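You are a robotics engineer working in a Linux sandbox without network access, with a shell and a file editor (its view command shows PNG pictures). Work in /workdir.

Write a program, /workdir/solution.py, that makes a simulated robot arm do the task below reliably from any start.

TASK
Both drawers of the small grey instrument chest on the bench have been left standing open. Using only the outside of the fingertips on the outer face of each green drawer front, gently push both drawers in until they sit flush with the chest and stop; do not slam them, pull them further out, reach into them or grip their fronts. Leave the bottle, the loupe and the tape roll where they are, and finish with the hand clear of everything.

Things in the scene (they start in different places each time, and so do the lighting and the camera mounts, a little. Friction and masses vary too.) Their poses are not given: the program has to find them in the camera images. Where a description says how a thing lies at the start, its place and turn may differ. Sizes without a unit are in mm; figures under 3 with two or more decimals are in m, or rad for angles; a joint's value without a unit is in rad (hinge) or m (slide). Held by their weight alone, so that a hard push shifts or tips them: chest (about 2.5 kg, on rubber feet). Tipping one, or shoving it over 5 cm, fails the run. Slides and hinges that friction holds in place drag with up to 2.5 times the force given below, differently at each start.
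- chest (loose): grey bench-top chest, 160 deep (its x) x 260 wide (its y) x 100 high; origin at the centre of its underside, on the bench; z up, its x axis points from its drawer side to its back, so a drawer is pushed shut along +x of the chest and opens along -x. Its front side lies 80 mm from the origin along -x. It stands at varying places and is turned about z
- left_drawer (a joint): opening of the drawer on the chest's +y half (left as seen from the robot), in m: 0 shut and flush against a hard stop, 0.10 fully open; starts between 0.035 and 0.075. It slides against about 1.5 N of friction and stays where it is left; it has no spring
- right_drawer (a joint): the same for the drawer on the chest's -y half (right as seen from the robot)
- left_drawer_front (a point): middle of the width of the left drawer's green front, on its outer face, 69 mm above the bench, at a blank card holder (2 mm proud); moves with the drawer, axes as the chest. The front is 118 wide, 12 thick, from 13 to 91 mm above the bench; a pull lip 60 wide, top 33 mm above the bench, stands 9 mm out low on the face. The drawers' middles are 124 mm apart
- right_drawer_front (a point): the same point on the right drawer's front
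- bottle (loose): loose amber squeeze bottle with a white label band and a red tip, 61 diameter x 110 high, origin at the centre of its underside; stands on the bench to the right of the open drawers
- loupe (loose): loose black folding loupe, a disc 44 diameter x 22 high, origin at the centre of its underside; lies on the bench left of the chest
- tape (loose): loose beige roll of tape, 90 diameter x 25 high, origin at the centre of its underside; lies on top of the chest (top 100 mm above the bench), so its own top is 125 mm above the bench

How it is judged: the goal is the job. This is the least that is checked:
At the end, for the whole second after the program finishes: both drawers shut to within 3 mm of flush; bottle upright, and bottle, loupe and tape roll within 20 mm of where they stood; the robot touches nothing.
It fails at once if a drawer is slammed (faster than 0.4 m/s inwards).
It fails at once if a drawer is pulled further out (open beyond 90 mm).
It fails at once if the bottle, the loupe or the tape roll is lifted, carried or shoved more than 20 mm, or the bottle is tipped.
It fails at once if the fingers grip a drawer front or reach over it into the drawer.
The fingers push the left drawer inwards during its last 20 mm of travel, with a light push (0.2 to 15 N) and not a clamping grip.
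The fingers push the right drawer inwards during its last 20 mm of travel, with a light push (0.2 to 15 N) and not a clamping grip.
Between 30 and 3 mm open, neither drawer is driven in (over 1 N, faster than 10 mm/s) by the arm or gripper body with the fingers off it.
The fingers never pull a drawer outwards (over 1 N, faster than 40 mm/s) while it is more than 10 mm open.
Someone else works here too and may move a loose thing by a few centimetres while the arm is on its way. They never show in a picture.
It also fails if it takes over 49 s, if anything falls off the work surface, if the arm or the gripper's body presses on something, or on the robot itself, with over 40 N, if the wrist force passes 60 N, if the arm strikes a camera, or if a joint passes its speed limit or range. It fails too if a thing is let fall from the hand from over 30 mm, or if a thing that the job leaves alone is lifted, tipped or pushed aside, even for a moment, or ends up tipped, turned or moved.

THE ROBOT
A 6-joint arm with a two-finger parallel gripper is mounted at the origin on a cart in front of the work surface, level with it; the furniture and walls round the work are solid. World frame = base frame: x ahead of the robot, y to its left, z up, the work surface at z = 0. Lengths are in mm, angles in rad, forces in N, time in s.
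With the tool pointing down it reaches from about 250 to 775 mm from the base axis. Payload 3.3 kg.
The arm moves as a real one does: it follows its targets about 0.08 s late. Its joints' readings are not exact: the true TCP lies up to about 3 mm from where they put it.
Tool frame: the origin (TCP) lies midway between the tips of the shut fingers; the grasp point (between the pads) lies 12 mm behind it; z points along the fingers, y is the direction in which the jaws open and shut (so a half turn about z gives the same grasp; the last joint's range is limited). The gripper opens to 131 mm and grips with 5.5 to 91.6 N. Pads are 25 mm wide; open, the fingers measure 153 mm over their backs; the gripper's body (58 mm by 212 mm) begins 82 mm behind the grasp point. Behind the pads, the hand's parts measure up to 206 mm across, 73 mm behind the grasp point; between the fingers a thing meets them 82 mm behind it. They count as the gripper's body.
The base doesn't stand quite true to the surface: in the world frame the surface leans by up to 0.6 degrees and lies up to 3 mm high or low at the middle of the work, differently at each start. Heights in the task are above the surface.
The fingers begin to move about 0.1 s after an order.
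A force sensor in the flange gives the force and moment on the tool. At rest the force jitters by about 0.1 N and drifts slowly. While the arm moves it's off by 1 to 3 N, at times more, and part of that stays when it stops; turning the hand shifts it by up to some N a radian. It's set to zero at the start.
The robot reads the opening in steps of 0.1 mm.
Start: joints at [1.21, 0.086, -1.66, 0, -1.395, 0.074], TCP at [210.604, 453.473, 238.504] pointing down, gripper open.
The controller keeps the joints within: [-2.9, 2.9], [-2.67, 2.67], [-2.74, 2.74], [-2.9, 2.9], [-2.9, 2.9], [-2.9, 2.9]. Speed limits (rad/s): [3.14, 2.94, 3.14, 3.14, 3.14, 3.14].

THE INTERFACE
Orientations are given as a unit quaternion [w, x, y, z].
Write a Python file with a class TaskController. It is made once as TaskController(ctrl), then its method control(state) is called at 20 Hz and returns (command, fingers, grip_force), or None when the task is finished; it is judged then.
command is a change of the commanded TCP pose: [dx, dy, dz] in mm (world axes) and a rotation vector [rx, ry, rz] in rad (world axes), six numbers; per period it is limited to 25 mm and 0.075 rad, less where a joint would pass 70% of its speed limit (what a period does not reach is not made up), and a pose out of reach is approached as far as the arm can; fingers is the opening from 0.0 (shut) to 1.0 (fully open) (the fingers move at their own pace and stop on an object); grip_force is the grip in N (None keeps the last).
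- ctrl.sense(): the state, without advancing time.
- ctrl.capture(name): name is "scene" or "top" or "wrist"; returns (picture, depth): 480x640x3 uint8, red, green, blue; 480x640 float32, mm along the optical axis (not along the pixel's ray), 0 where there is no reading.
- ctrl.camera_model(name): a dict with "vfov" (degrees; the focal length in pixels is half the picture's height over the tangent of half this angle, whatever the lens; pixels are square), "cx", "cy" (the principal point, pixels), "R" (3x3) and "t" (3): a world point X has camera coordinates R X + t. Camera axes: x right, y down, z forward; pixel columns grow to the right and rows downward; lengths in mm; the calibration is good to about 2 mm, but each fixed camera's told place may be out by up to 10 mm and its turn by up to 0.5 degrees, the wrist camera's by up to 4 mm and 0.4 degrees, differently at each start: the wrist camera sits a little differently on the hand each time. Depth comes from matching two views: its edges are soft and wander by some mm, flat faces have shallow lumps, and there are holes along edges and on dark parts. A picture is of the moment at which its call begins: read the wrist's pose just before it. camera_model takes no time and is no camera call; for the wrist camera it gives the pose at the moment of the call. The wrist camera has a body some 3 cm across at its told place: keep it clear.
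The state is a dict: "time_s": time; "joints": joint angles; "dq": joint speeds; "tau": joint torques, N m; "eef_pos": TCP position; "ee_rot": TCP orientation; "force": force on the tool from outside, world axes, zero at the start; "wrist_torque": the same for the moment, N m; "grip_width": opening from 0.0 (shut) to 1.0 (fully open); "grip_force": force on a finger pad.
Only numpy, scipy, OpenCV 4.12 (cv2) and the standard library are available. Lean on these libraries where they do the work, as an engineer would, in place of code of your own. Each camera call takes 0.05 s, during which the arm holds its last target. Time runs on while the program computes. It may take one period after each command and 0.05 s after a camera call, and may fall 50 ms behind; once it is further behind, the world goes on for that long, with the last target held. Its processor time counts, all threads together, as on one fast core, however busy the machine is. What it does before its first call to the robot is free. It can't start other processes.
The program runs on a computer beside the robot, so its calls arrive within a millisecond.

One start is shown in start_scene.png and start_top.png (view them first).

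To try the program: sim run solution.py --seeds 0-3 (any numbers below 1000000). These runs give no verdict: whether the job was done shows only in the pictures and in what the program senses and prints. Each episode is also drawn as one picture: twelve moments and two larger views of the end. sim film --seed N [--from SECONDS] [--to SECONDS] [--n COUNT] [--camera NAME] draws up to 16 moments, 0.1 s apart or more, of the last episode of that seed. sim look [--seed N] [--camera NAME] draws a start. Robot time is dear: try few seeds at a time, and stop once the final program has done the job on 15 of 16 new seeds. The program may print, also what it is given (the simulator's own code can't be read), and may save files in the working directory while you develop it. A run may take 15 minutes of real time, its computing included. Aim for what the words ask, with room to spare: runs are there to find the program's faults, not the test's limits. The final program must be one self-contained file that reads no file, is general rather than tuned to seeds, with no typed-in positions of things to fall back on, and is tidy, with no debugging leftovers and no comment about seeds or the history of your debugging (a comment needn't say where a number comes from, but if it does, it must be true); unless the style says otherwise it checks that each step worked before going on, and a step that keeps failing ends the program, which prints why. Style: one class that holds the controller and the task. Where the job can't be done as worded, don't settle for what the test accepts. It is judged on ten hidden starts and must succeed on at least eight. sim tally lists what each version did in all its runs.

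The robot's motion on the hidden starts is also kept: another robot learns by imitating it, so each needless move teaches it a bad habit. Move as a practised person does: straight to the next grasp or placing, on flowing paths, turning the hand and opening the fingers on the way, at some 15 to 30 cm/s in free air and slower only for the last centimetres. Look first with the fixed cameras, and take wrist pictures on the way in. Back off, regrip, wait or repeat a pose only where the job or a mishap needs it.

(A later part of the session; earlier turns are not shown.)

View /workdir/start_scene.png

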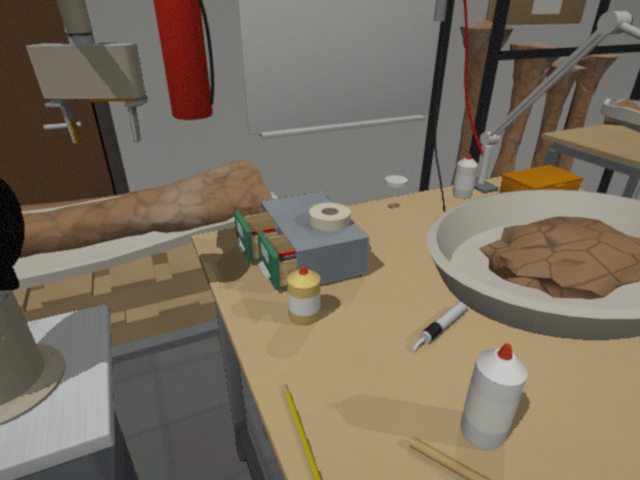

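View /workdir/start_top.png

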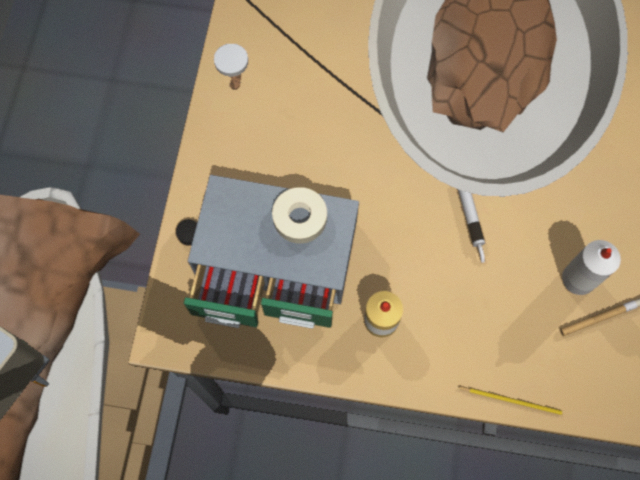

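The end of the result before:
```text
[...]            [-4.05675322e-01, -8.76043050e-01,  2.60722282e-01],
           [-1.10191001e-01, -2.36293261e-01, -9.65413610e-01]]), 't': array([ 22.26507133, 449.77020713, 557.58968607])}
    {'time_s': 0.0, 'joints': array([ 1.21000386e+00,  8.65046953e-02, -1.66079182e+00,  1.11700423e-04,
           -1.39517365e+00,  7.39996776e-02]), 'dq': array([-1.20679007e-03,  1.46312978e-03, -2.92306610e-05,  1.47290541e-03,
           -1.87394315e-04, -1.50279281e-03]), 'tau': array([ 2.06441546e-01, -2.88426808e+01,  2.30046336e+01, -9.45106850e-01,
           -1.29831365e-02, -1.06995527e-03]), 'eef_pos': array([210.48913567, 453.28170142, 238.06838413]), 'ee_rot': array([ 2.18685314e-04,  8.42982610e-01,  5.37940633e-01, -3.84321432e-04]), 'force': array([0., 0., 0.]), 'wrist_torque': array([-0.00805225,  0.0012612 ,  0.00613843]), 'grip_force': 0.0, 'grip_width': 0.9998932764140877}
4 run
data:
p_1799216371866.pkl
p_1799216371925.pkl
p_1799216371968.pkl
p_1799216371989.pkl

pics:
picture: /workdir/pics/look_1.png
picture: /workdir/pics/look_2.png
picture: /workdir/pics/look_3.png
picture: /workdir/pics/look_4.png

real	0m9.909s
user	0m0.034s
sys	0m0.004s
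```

```bash
cd /workdir; cat > show.py <<'E'
import pickle,glob,cv2,numpy as np
fs=sorted(glob.glob('data/p_*.pkl'))
rows=[]
for f in fs:
    d=pickle.load(open(f,'rb'))
    rows.append(np.hstack([d[n][1][...,::-1] for n in('scene','top','wrist')]))
    for n in('scene','top','wrist'):
        m=d[n][0]; print(n,np.round(-m['R'].T@m['t']))
cv2.imwrite('a.png',np.vstack(rows))
d=pickle.load(open(fs[0],'rb'))
def cloud(m,dep):
    f=240/np.tan(np.radians(m['vfov']/2)); v,u=np.mgrid[:480,:640]
    P=np.dstack([(u-m['cx'])/f*dep,(v-m['cy'])/f*dep,dep]); return (P-m['t'])@m['R']
o=[]
for n in('scene','top'):
    P=cloud(d[n][0],d[n][2]); z=np.clip((P[...,2]+20)/200,0,1); c=cv2.applyColorMap((z*255).astype('uint8'),cv2.COLORMAP_TURBO); c[d[n][2]==0]=0; o.append(c)
cv2.imwrite('b.png',cv2.resize(np.hstack(o),None,fx=1.5,fy=1.5,interpolation=0))
cv2.imwrite('c.png',np.vstack([np.hstack([cv2.imread(f'pics/look_{i+j}.png') for j in (0,1)]) for i in (1,3)]))
E
python3 show.py
```

View /workdir/a.png

View /workdir/b.png

View /workdir/c.png

```text
scene [ 237. -607.  499.]
top [ 174.   19. 1360.]
wrist [224. 535. 421.]
scene [ 230. -622.  496.]
top [ 171.   14. 1371.]
wrist [224. 535. 421.]
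scene [ 237. -624.  496.]
top [ 189.   34. 1349.]
wrist [224. 535. 421.]
scene [ 259. -602.  499.]
top [ 194.   34. 1342.]
wrist [224. 535. 421.]
```

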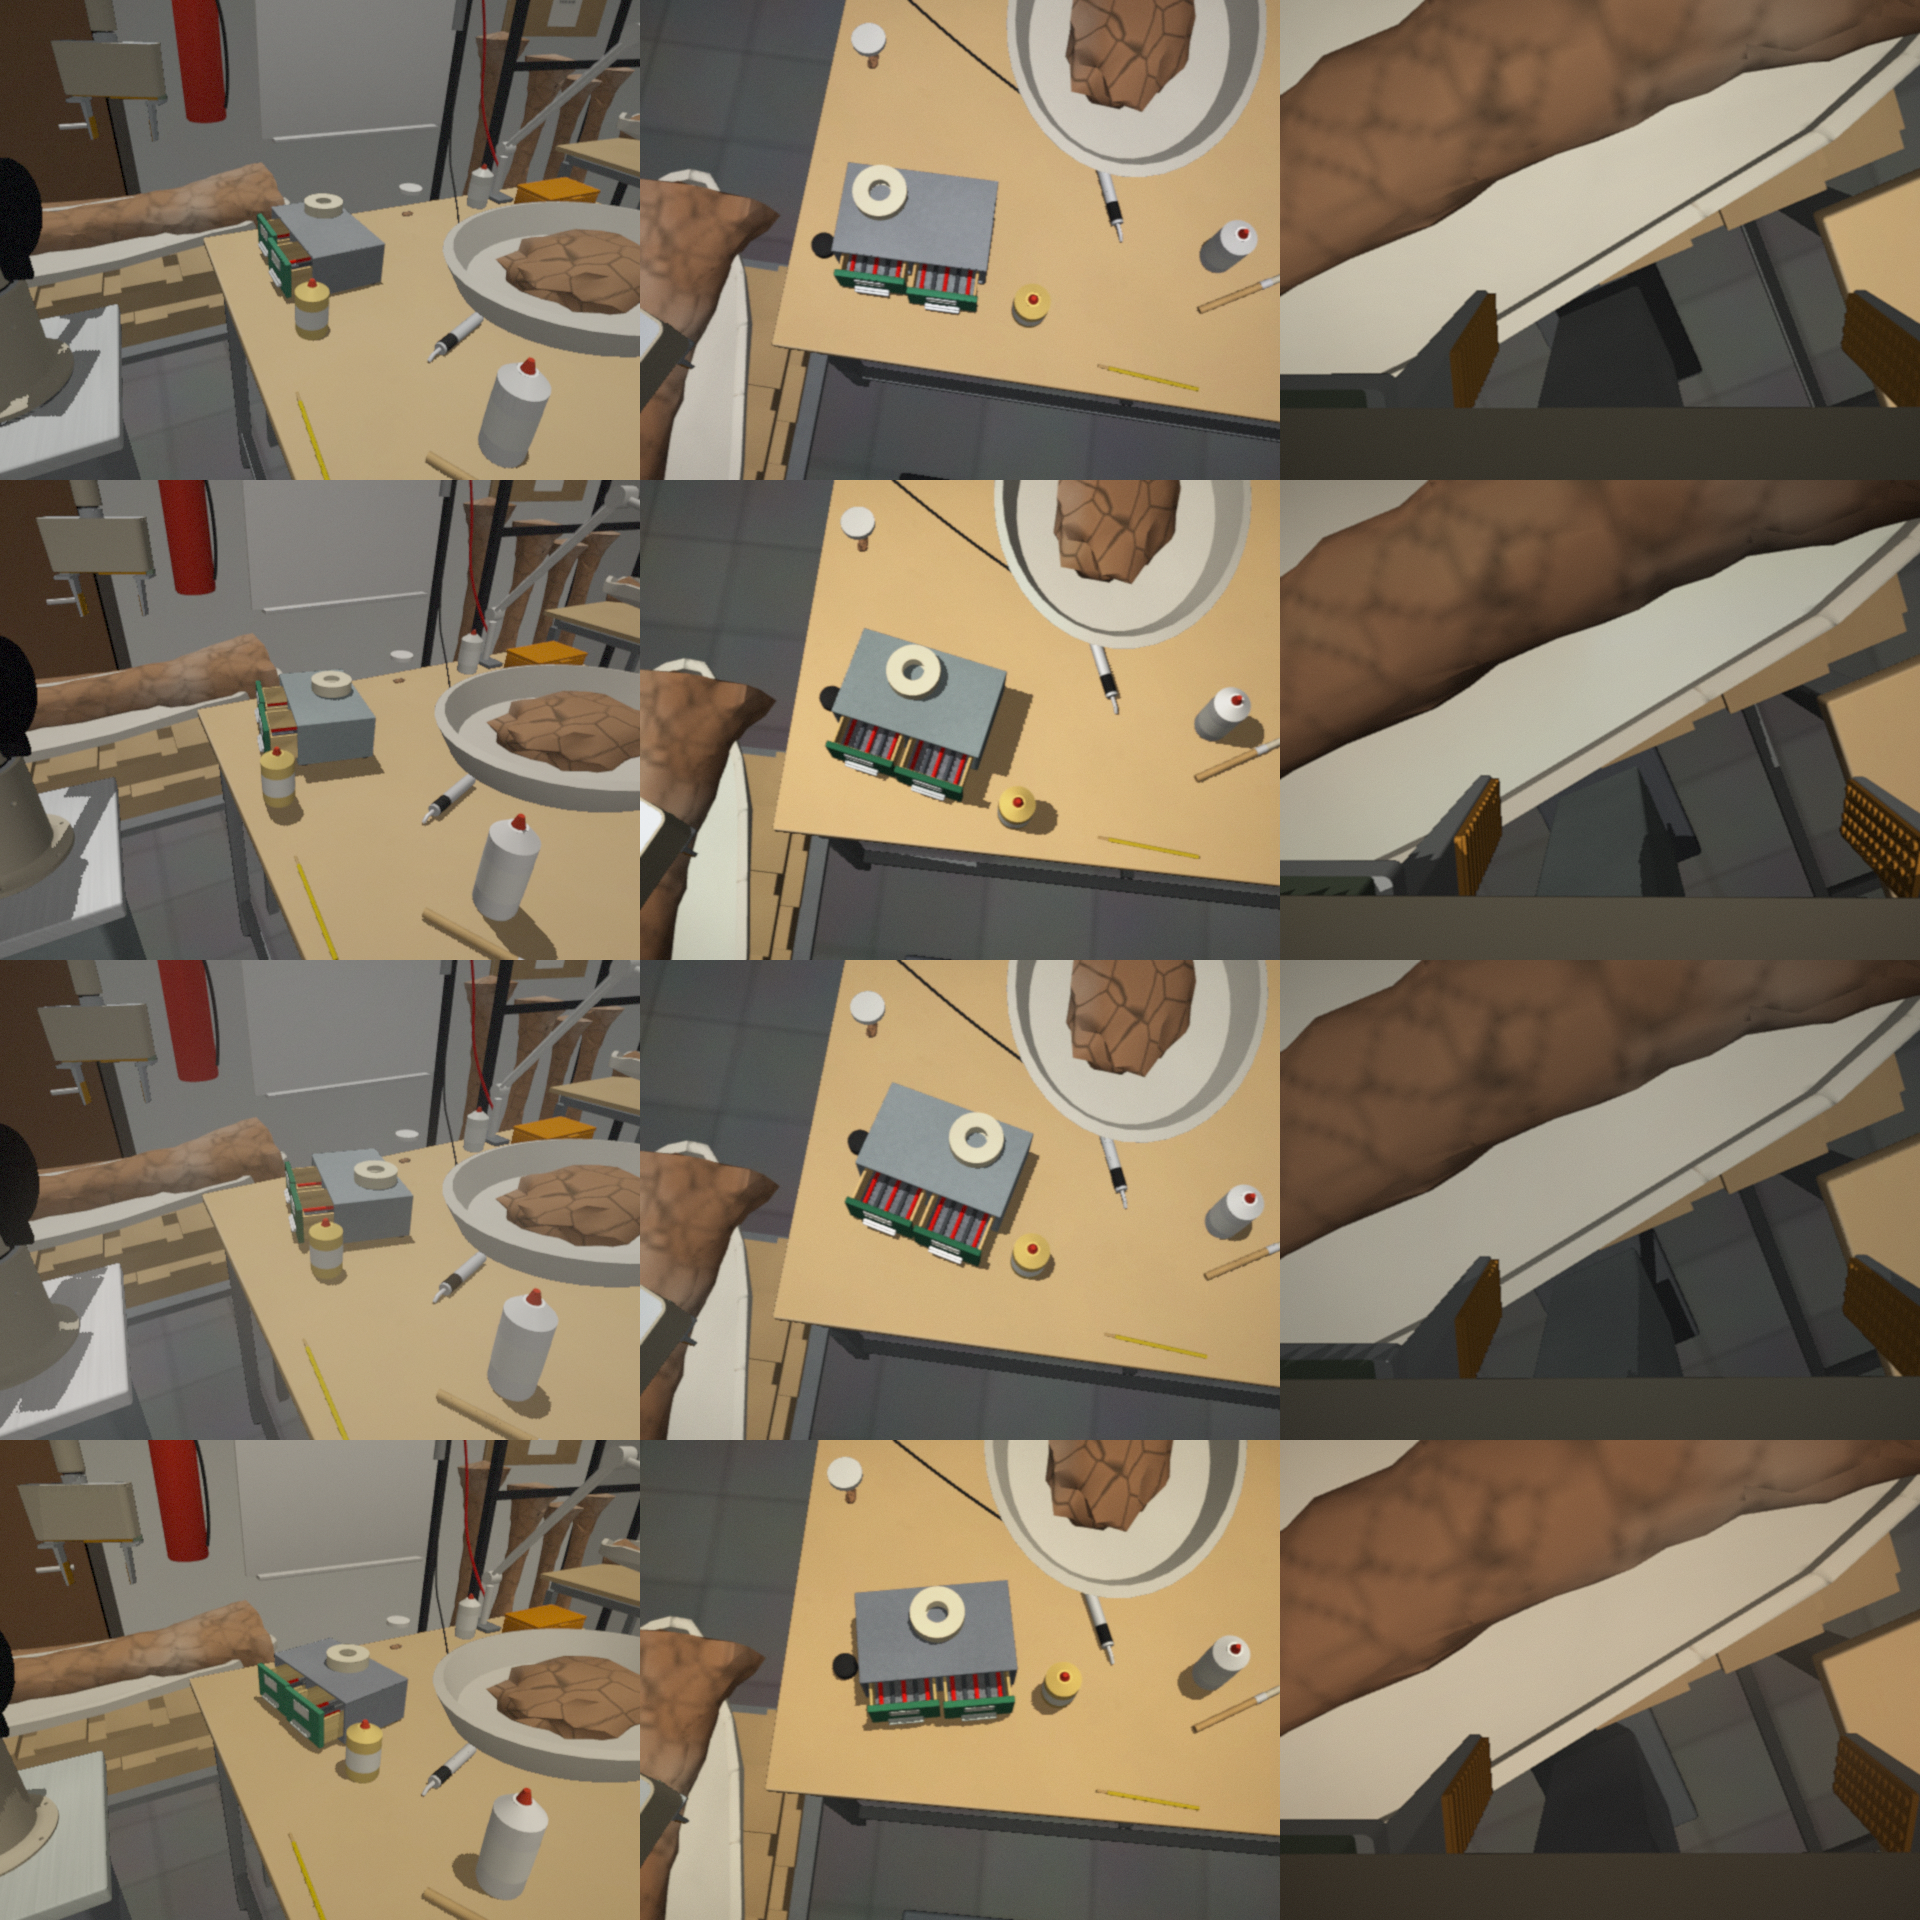

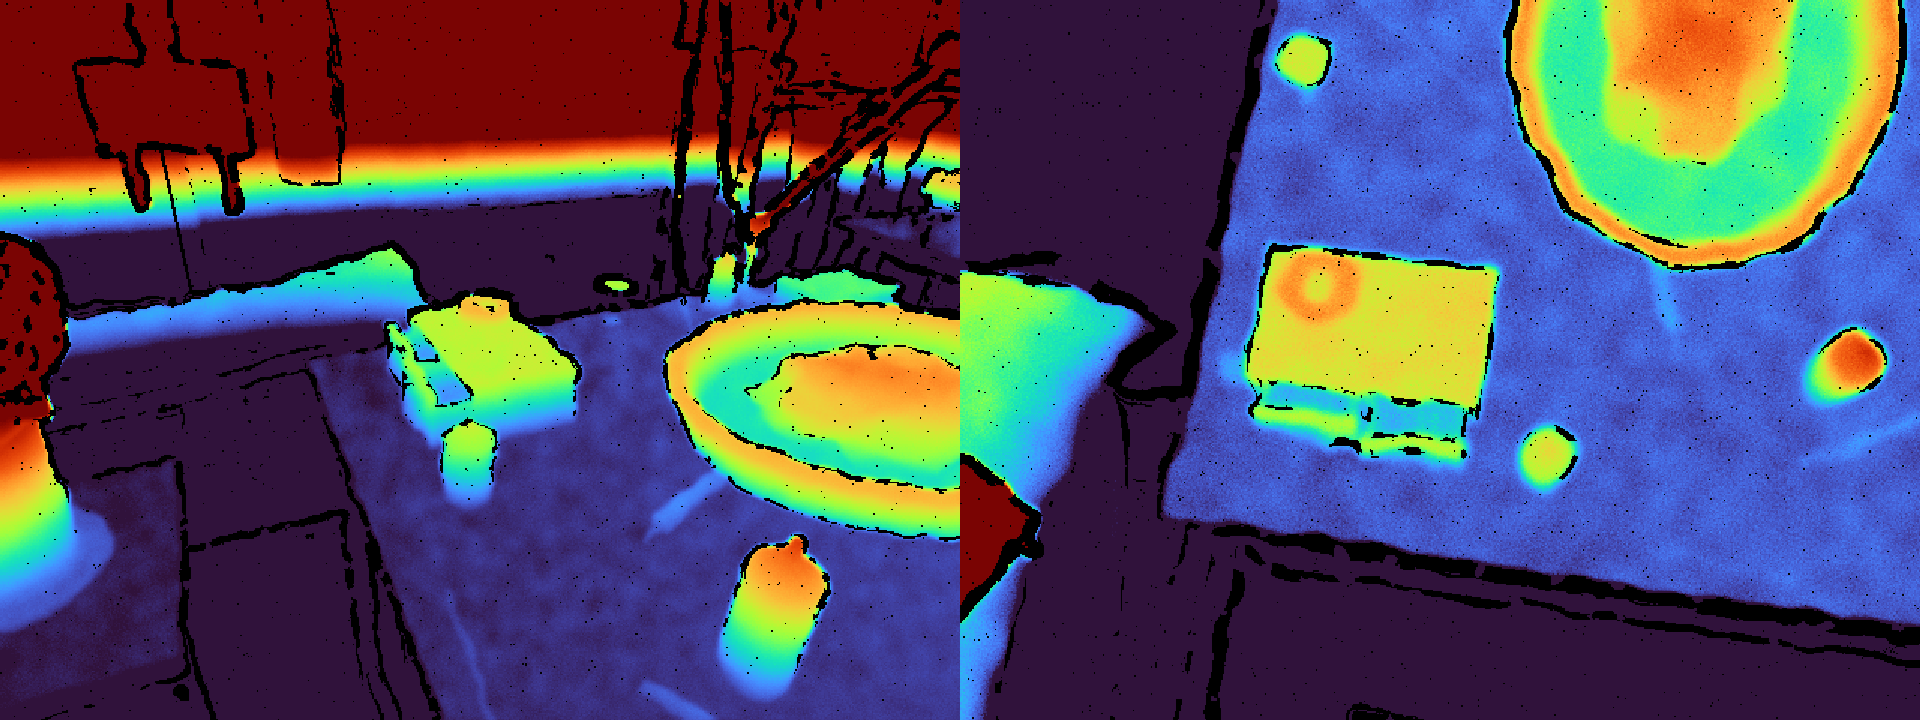

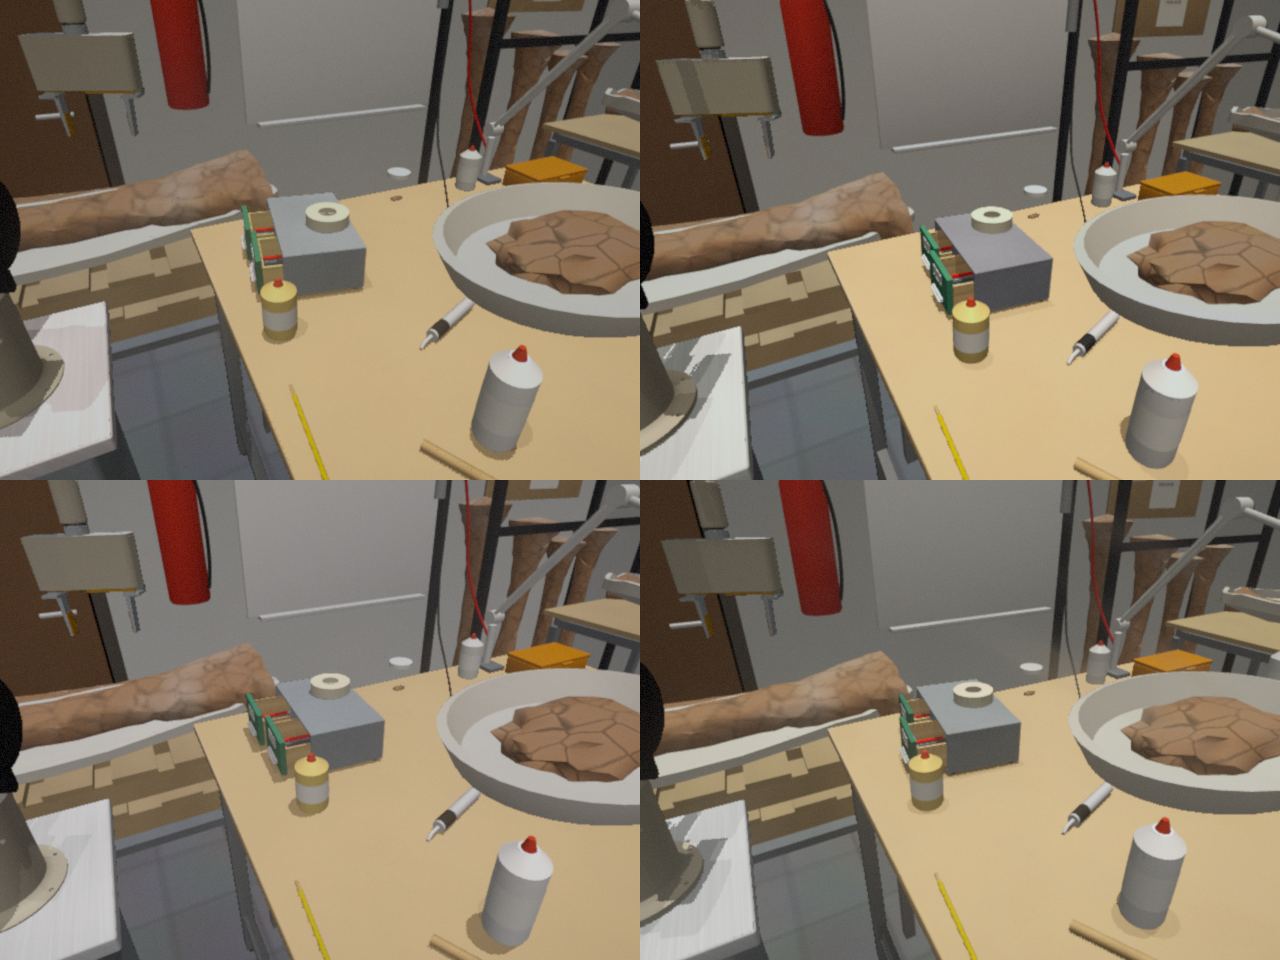

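```bash
cd /workdir; cat > top1.py <<'E'
import pickle,glob,cv2,numpy as np
from scipy.spatial.transform import Rotation as Ro
fs=sorted(glob.glob('data/p_*.pkl'))
def cloud(m,dep):
    f=240/np.tan(np.radians(m['vfov']/2)); v,u=np.mgrid[:480,:640]
    P=np.dstack([(u-m['cx'])/f*dep,(v-m['cy'])/f*dep,dep]); return (P-m['t'])@m['R']
crops=[]
for f in fs:
    d=pickle.load(open(f,'rb'))
    s=d['state'];q=s['ee_rot'];R=Ro.from_quat(q[[1,2,3,0]]).as_matrix();m=d['wrist'][0]
    print('cam in tool',R.T@(-m['R'].T@m['t']-s['eef_pos']),'\n',np.round(m['R']@R,3))
    for n in('top','scene'):
        m,im,dep=d[n];P=cloud(m,dep);hsv=cv2.cvtColor(im,cv2.COLOR_RGB2HSV)
        g=(hsv[...,0]>55)&(hsv[...,0]<90)&(hsv[...,1]>110)&(hsv[...,2]>25)&(dep>0)&(P[...,2]>0)&(P[...,2]<130)
        print(n,g.sum(),np.percentile(P[g],[2,50,98],axis=0).round().tolist(),np.median(hsv[g],0))
    m,im,dep=d['top'];crops.append(cv2.resize(im[130:350,170:450,::-1],None,fx=3,fy=3,interpolation=cv2.INTER_CUBIC))
cv2.imwrite('a.png',np.vstack([np.hstack(crops[:2]),np.hstack(crops[2:])]))
im=d['scene'][1];cv2.imwrite('b.png',np.hstack([cv2.resize(im[20:180,0:180,::-1],None,fx=5,fy=5,interpolation=cv2.INTER_CUBIC),cv2.resize(im[190:350,240:420,::-1],None,fx=5,fy=5,interpolation=cv2.INTER_CUBIC)]))
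E
python3 top1.py
```

View /workdir/a.png

View /workdir/b.png

```text
cam in tool [  79.63764945  -22.50554438 -183.0555753 ] 
 [[ 0.001  1.     0.001]
 [-0.966  0.001 -0.26 ]
 [-0.26  -0.     0.966]]
top 1273 [[451.0, 36.0, 33.0], [466.0, 156.0, 78.0], [481.0, 265.0, 90.0]] [ 75. 136. 117.]
scene 569 [[453.0, 43.0, 9.0], [461.0, 91.0, 67.0], [478.0, 276.0, 79.0]] [ 75. 122.  69.]
cam in tool [  79.63852778  -22.50514775 -183.04957019] 
 [[ 0.001  1.     0.001]
 [-0.966  0.001 -0.26 ]
 [-0.26  -0.     0.966]]
top 1120 [[441.0, 63.0, 46.0], [468.0, 181.0, 87.0], [499.0, 286.0, 97.0]] [ 73. 140. 103.]
scene 237 [[427.0, 57.0, 50.0], [439.0, 104.0, 87.0], [479.0, 260.0, 92.0]] [ 74. 124. 110.]
cam in tool [  79.63654856  -22.51139299 -183.03644696] 
 [[ 0.001  1.     0.001]
 [-0.966  0.001 -0.26 ]
 [-0.26  -0.     0.966]]
top 1295 [[487.0, 46.0, 35.0], [524.0, 156.0, 78.0], [557.0, 270.0, 92.0]] [ 73. 138.  88.]
Traceback (most recent call last):
  File "/workdir/top1.py", line 15, in <module>
    print(n,g.sum(),np.percentile(P[g],[2,50,98],axis=0).round().tolist(),np.median(hsv[g],0))
                    ~~~~~~~~~~~~~^^^^^^^^^^^^^^^^^^^^^^^
IndexError: index -1 is out of bounds for axis 0 with size 0
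```

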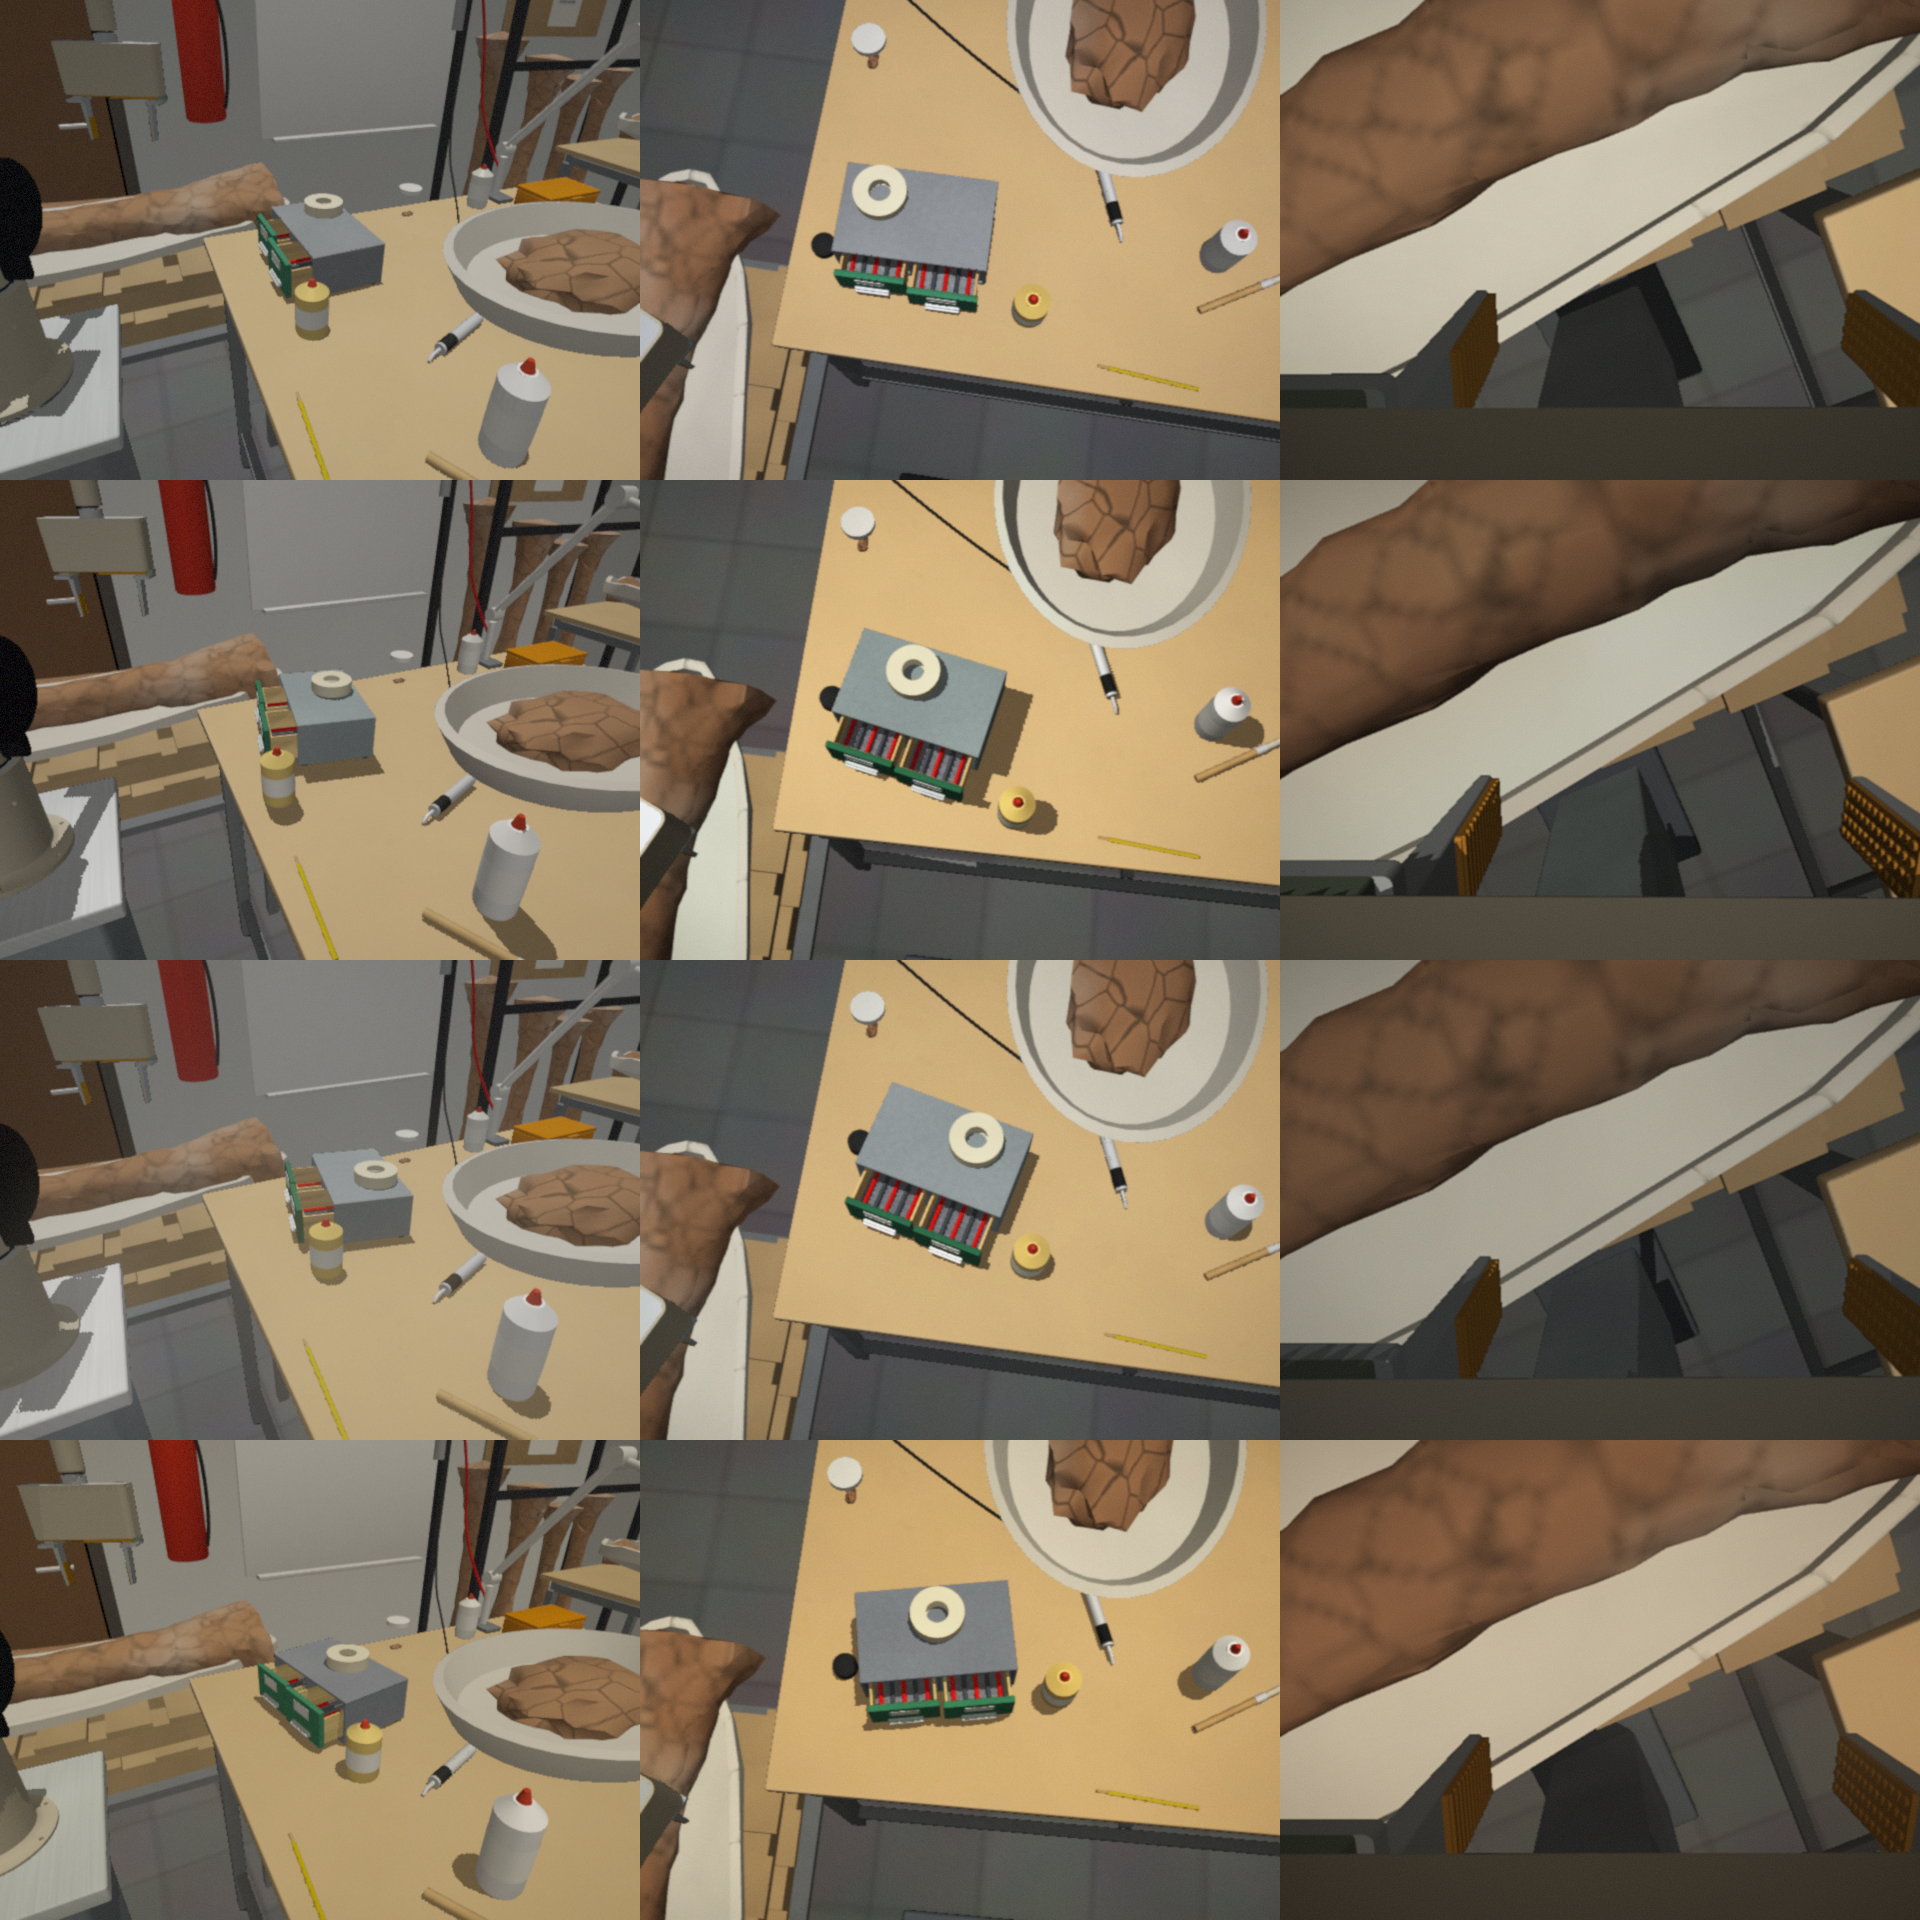

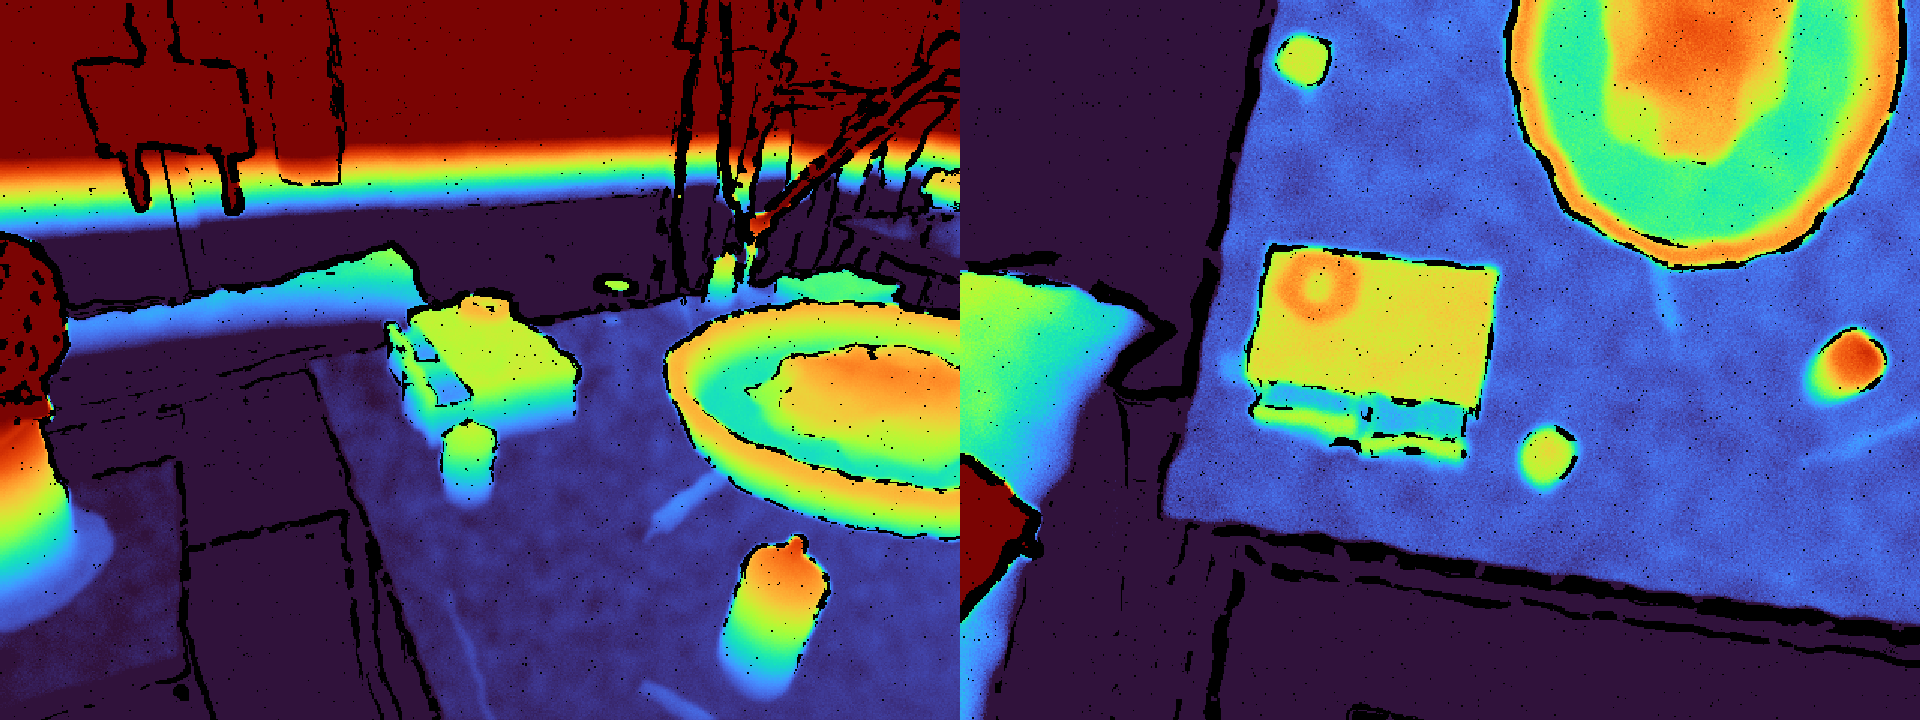

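```bash
cd /workdir; sed -i "s/for n in('top','scene'):/for n in('top',):/" top1.py; python3 top1.py | grep top
```

View /workdir/a.png

View /workdir/b.png

```text
top 1273 [[451.0, 36.0, 33.0], [466.0, 156.0, 78.0], [481.0, 265.0, 90.0]] [ 75. 136. 117.]
top 1120 [[441.0, 63.0, 46.0], [468.0, 181.0, 87.0], [499.0, 286.0, 97.0]] [ 73. 140. 103.]
top 1295 [[487.0, 46.0, 35.0], [524.0, 156.0, 78.0], [557.0, 270.0, 92.0]] [ 73. 138.  88.]
top 1382 [[473.0, -12.0, 23.0], [495.0, 93.0, 73.0], [517.0, 215.0, 85.0]] [ 71. 135.  99.]
```

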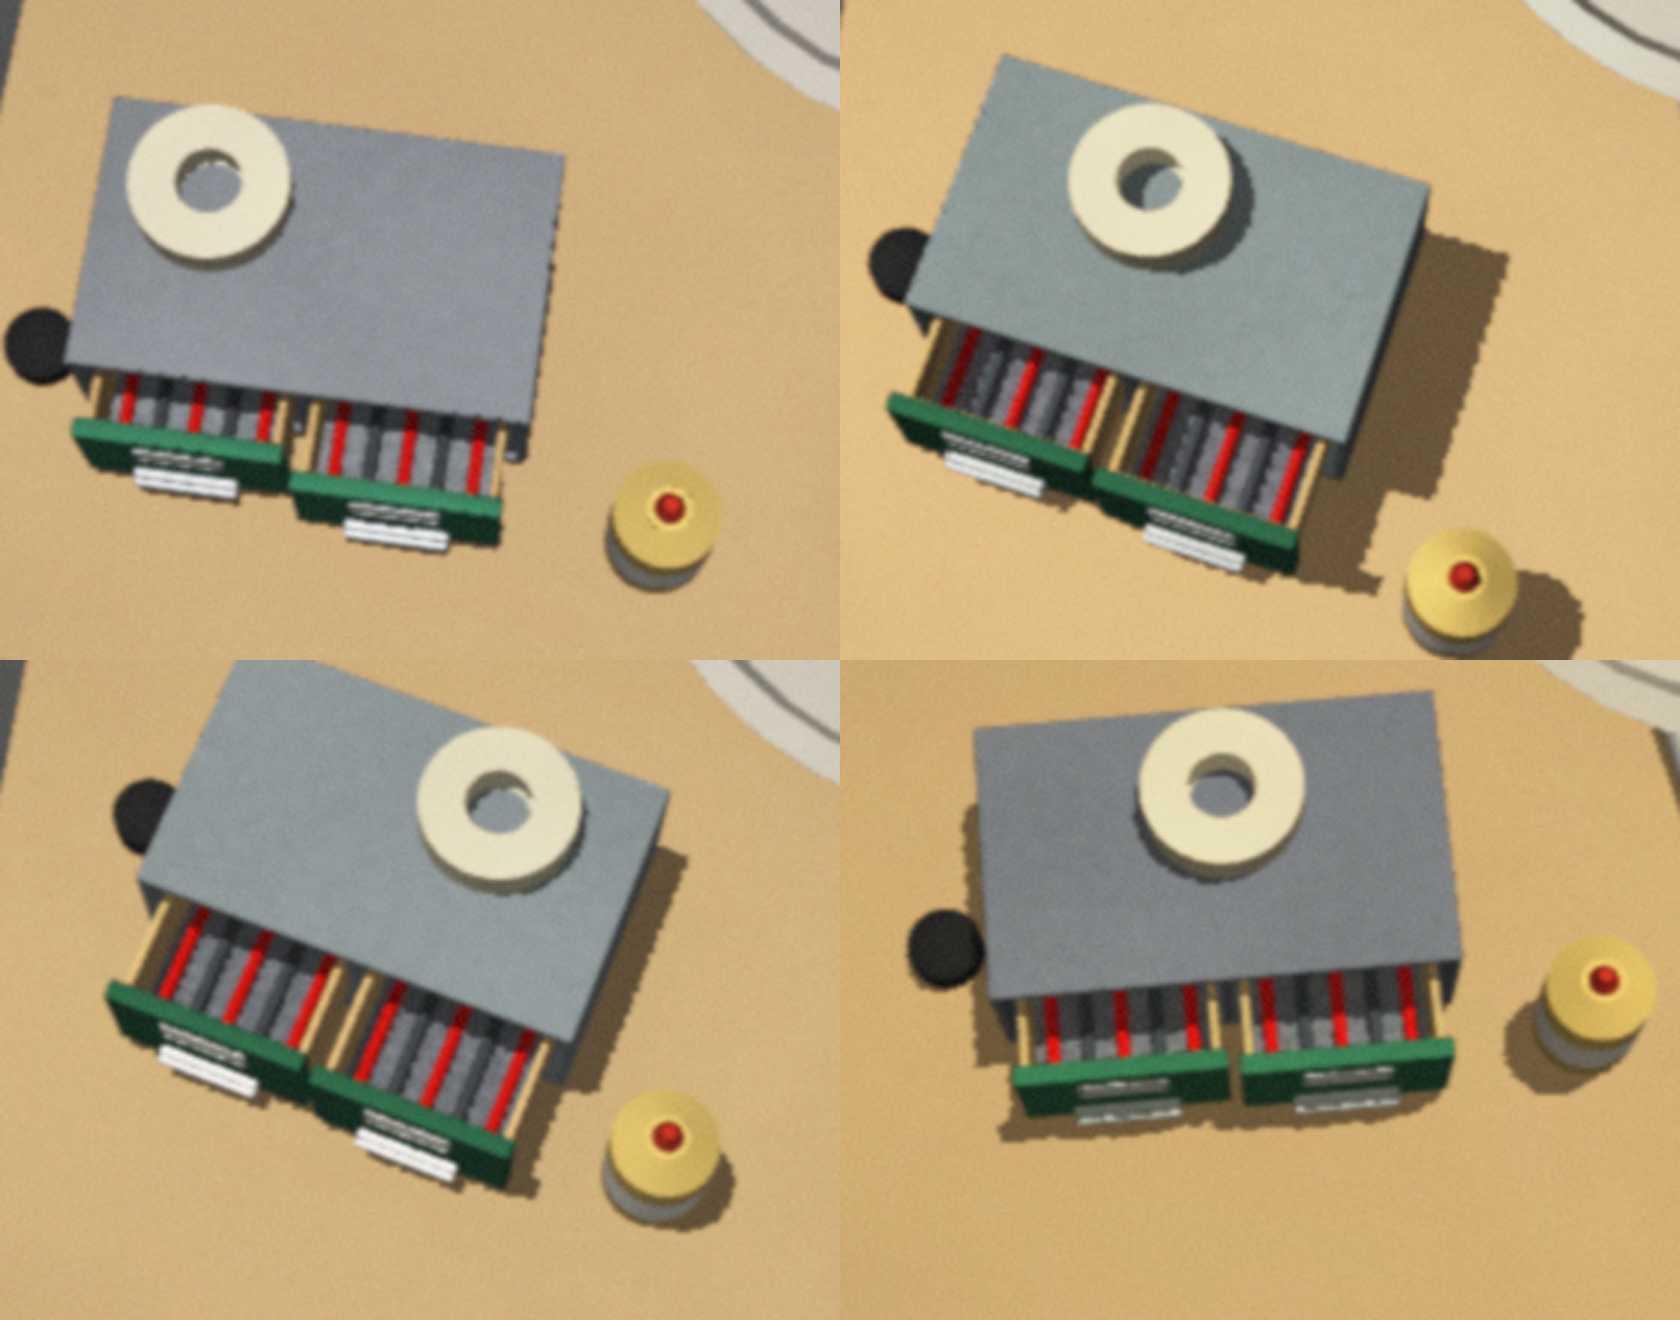

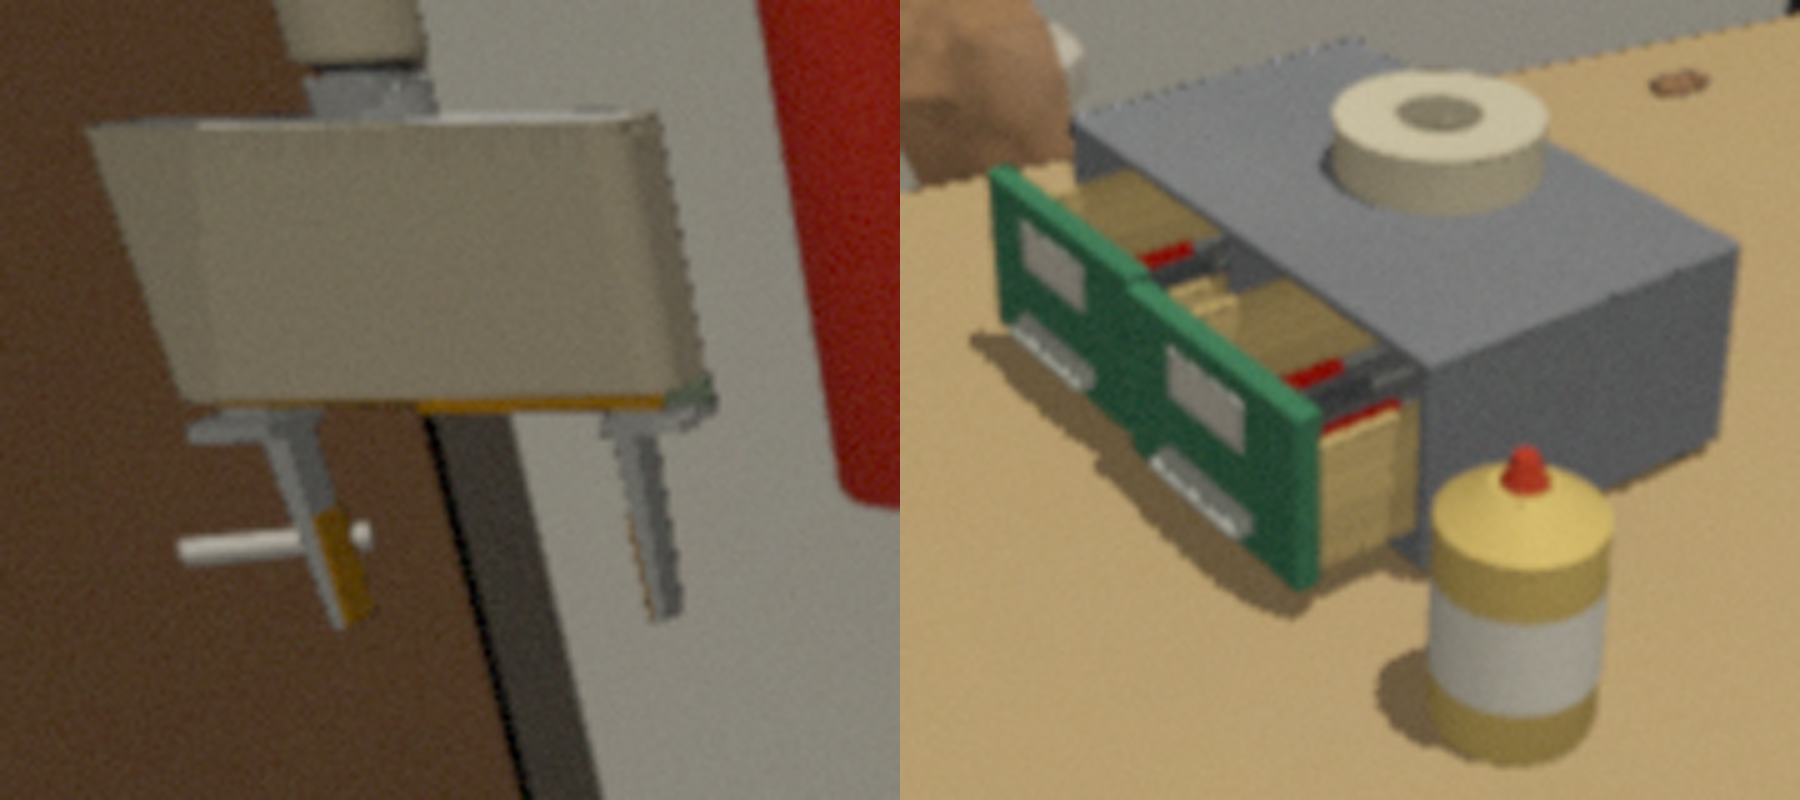

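```bash
cd /workdir; cat > exp1.py <<'E'
import numpy as np, cv2, pickle, time
from scipy.spatial.transform import Rotation as Ro, Slerp
def cloud(m,dep):
    f=240/np.tan(np.radians(m['vfov']/2)); v,u=np.mgrid[:480,:640]
    P=np.dstack([(u-m['cx'])/f*dep,(v-m['cy'])/f*dep,dep]); return (P-m['t'])@m['R']
def top(m,im,dep):
    P=cloud(m,dep);ok=dep>0
    Q=P[::4,::4][ok[::4,::4]];c=np.zeros(3);A=np.c_[Q[:,:2],np.ones(len(Q))]
    for th in(30,10,5):
        k=abs(Q[:,2]-A@c)<th;c=np.linalg.lstsq(A[k],Q[k,2],rcond=None)[0]
    h=P[...,2]-P[...,:2]@c[:2]-c[2]
    hsv=cv2.cvtColor(im,cv2.COLOR_RGB2HSV)
    g=(hsv[...,0]>55)&(hsv[...,0]<90)&(hsv[...,1]>100)&(hsv[...,2]>25)&ok&(h>80)&(h<100)
    G=P[g][:,:2];gc=np.median(G,0)
    M=(ok&(h>90)&(h<135)).astype('uint8');M=cv2.morphologyEx(M,cv2.MORPH_CLOSE,np.ones((3,3)));M=cv2.morphologyEx(M,cv2.MORPH_OPEN,cv2.getStructuringElement(2,(15,15)))
    n,L,st,_=cv2.connectedComponentsWithStats(M)
    best=min((i for i in range(1,n) if st[i,4]>5000),key=lambda i:np.linalg.norm(P[(L==i)&ok][:,:2].mean(0)-gc))
    (cx,cy),(w,hh),a=cv2.minAreaRect(P[(L==best)&ok&(h<110)&(h>90)][:,:2].astype('f4'))
    C=np.array([cx,cy]);yaw=max(np.radians(a+90*np.arange(-2,2)),key=lambda y:(C-gc)@[np.cos(y),np.sin(y)])
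    R=Ro.from_euler('z',yaw).as_matrix();l=(G-C)@R[:2,:2]
    o=[-80-np.median(l[s*l[:,1]>10,0])+5 for s in(1,-1)]
    print('top',C.round(1),np.degrees(yaw).round(1),w,hh,np.round(o,1),c)
    return np.r_[C,0],R,o
class TaskController:
    def __init__(s,ctrl):
        s.c=ctrl;s.st=ctrl.sense();s.log=[];s.pics=[];s.g=s.task()
        s.p=s.st['eef_pos'].copy();s.r=Ro.from_quat(s.st['ee_rot'][[1,2,3,0]])
    def pic(s,n,tag):
        st=s.c.sense();m=s.c.camera_model(n);im,d=s.c.capture(n);s.pics.append((n,tag,st,m,im,d));return m,im,d
    def control(s,st):
        s.st=st;s.log.append((st,s.p.copy()))
        try:p,r=next(s.g)
        except StopIteration:
            pickle.dump((s.log,s.pics),open('/workdir/data/e_%d.pkl'%int(time.time()*1000),'wb'));return None
        c=np.r_[p-s.p,(r*s.r.inv()).as_rotvec()];s.p=p;s.r=r
        return c,0.0,30
    def line(s,p,r,T,every=0,tag=''):
        p0=s.p;sl=Slerp([0,1],Ro.concatenate([s.r,r]));n=int(T/.05)
        for i in range(1,n+1):
            u=i/n;u=u*u*(3-2*u)
            if every and i%every==0:s.pic('wrist',tag)
            yield p0+(p-p0)*u,sl(u)
    def task(s):
        C,R,o=top(*s.pic('top','start'))
        r=Ro.from_matrix(R)*Ro.from_euler('y',-20,degrees=True)*Ro.from_matrix([[0,1,0],[1,0,0],[0,0,-1]])
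        W=lambda x,y,z:C+R@[x,y,z]
        yield from s.line(W(-80-o[0]-70,90,150),r,1.8,9,'in')
        for k,y in enumerate((62,-62)):
            yield from s.line(W(-80-max(o)-45,y,66),r,1.0,10,'pre')
            for i in range(4):yield s.p,r
            f0=s.st['force'].copy();i=0
            while True:
                x=(s.p-C)@R[:,0];f=-(s.st['force']-f0)@R[:,0];i+=1
                if f>8 or x>-65:break
                if i%14==0 and x<-112:s.pic('wrist','push')
                yield s.p+R[:,0]*(2.5 if x<-112 else .5),r
            print('stop',x,f,s.st['time_s'])
            for i in range(6):yield s.p,r
            s.pic('wrist','shut')
            yield from s.line(W(-80-max(o)-45,y,66),r,1.0,7,'back')
        s.pic('top','end');s.pic('scene','end')
E
python3 -c "
import exp1,pickle,glob
for f in sorted(glob.glob('data/p_*')): exp1.top(*pickle.load(open(f,'rb'))['top'])
" && sim run exp1.py --seeds 0-1
```

```text
top [587.2 153.6] 0.2 161.82080078125 257.4053955078125 [40.4 52. ] [ 7.57044674e-03 -3.02612704e-03 -3.55643813e+00]
top [602.4 145.3] -11.3 257.9075622558594 154.5565948486328 [57.7 66. ] [0.00625691 0.00892253 4.27007456]
top [664.6 124.4] -14.6 260.8336486816406 159.20957946777344 [68.1 74.5] [-6.13362244e-04  6.99803449e-03  1.84584723e+00]
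top [621.7 123.2] 10.2 157.17926025390625 257.6077880859375 [50.5 53.8] [-0.01136976  0.00616151  1.4873504 ]
seed 0: ran (17.06 s, 0.51 s of it while the program computed)
  peaks (forces smoothed over 0.04 s; joint_speed as a share of its limit): {'wrist_N': 16.98, 'joint_speed': 0.14}
  printed:
    top [662.5 124. ] -12.0 260.368896484375 161.16168212890625 [63.6 74.5] [-1.94338093e-03  7.31413748e-03  2.77301108e+00]
    stop -89.99403253677966 9.24647826160393 7.85
    stop -94.99403253677983 11.0267727055458 14.15
seed 1: ran (17.52 s, 0.57 s of it while the program computed)
  peaks (forces smoothed over 0.04 s; joint_speed as a share of its limit): {'wrist_N': 16.68, 'joint_speed': 0.31}
  printed:
    top [621.4 125.5] 11.0 159.49830627441406 252.28070068359375 [50.3 54.4] [-0.01167765  0.00574748  1.79289408]
    stop -84.9332985679778 10.638150929367262 7.925
    stop -86.93329856797796 9.900223858988785 14.575
seed 0 drawn, picture: /workdir/pics/film_6_0.png
seed 1 drawn, picture: /workdir/pics/film_6_1.png
2 run
```

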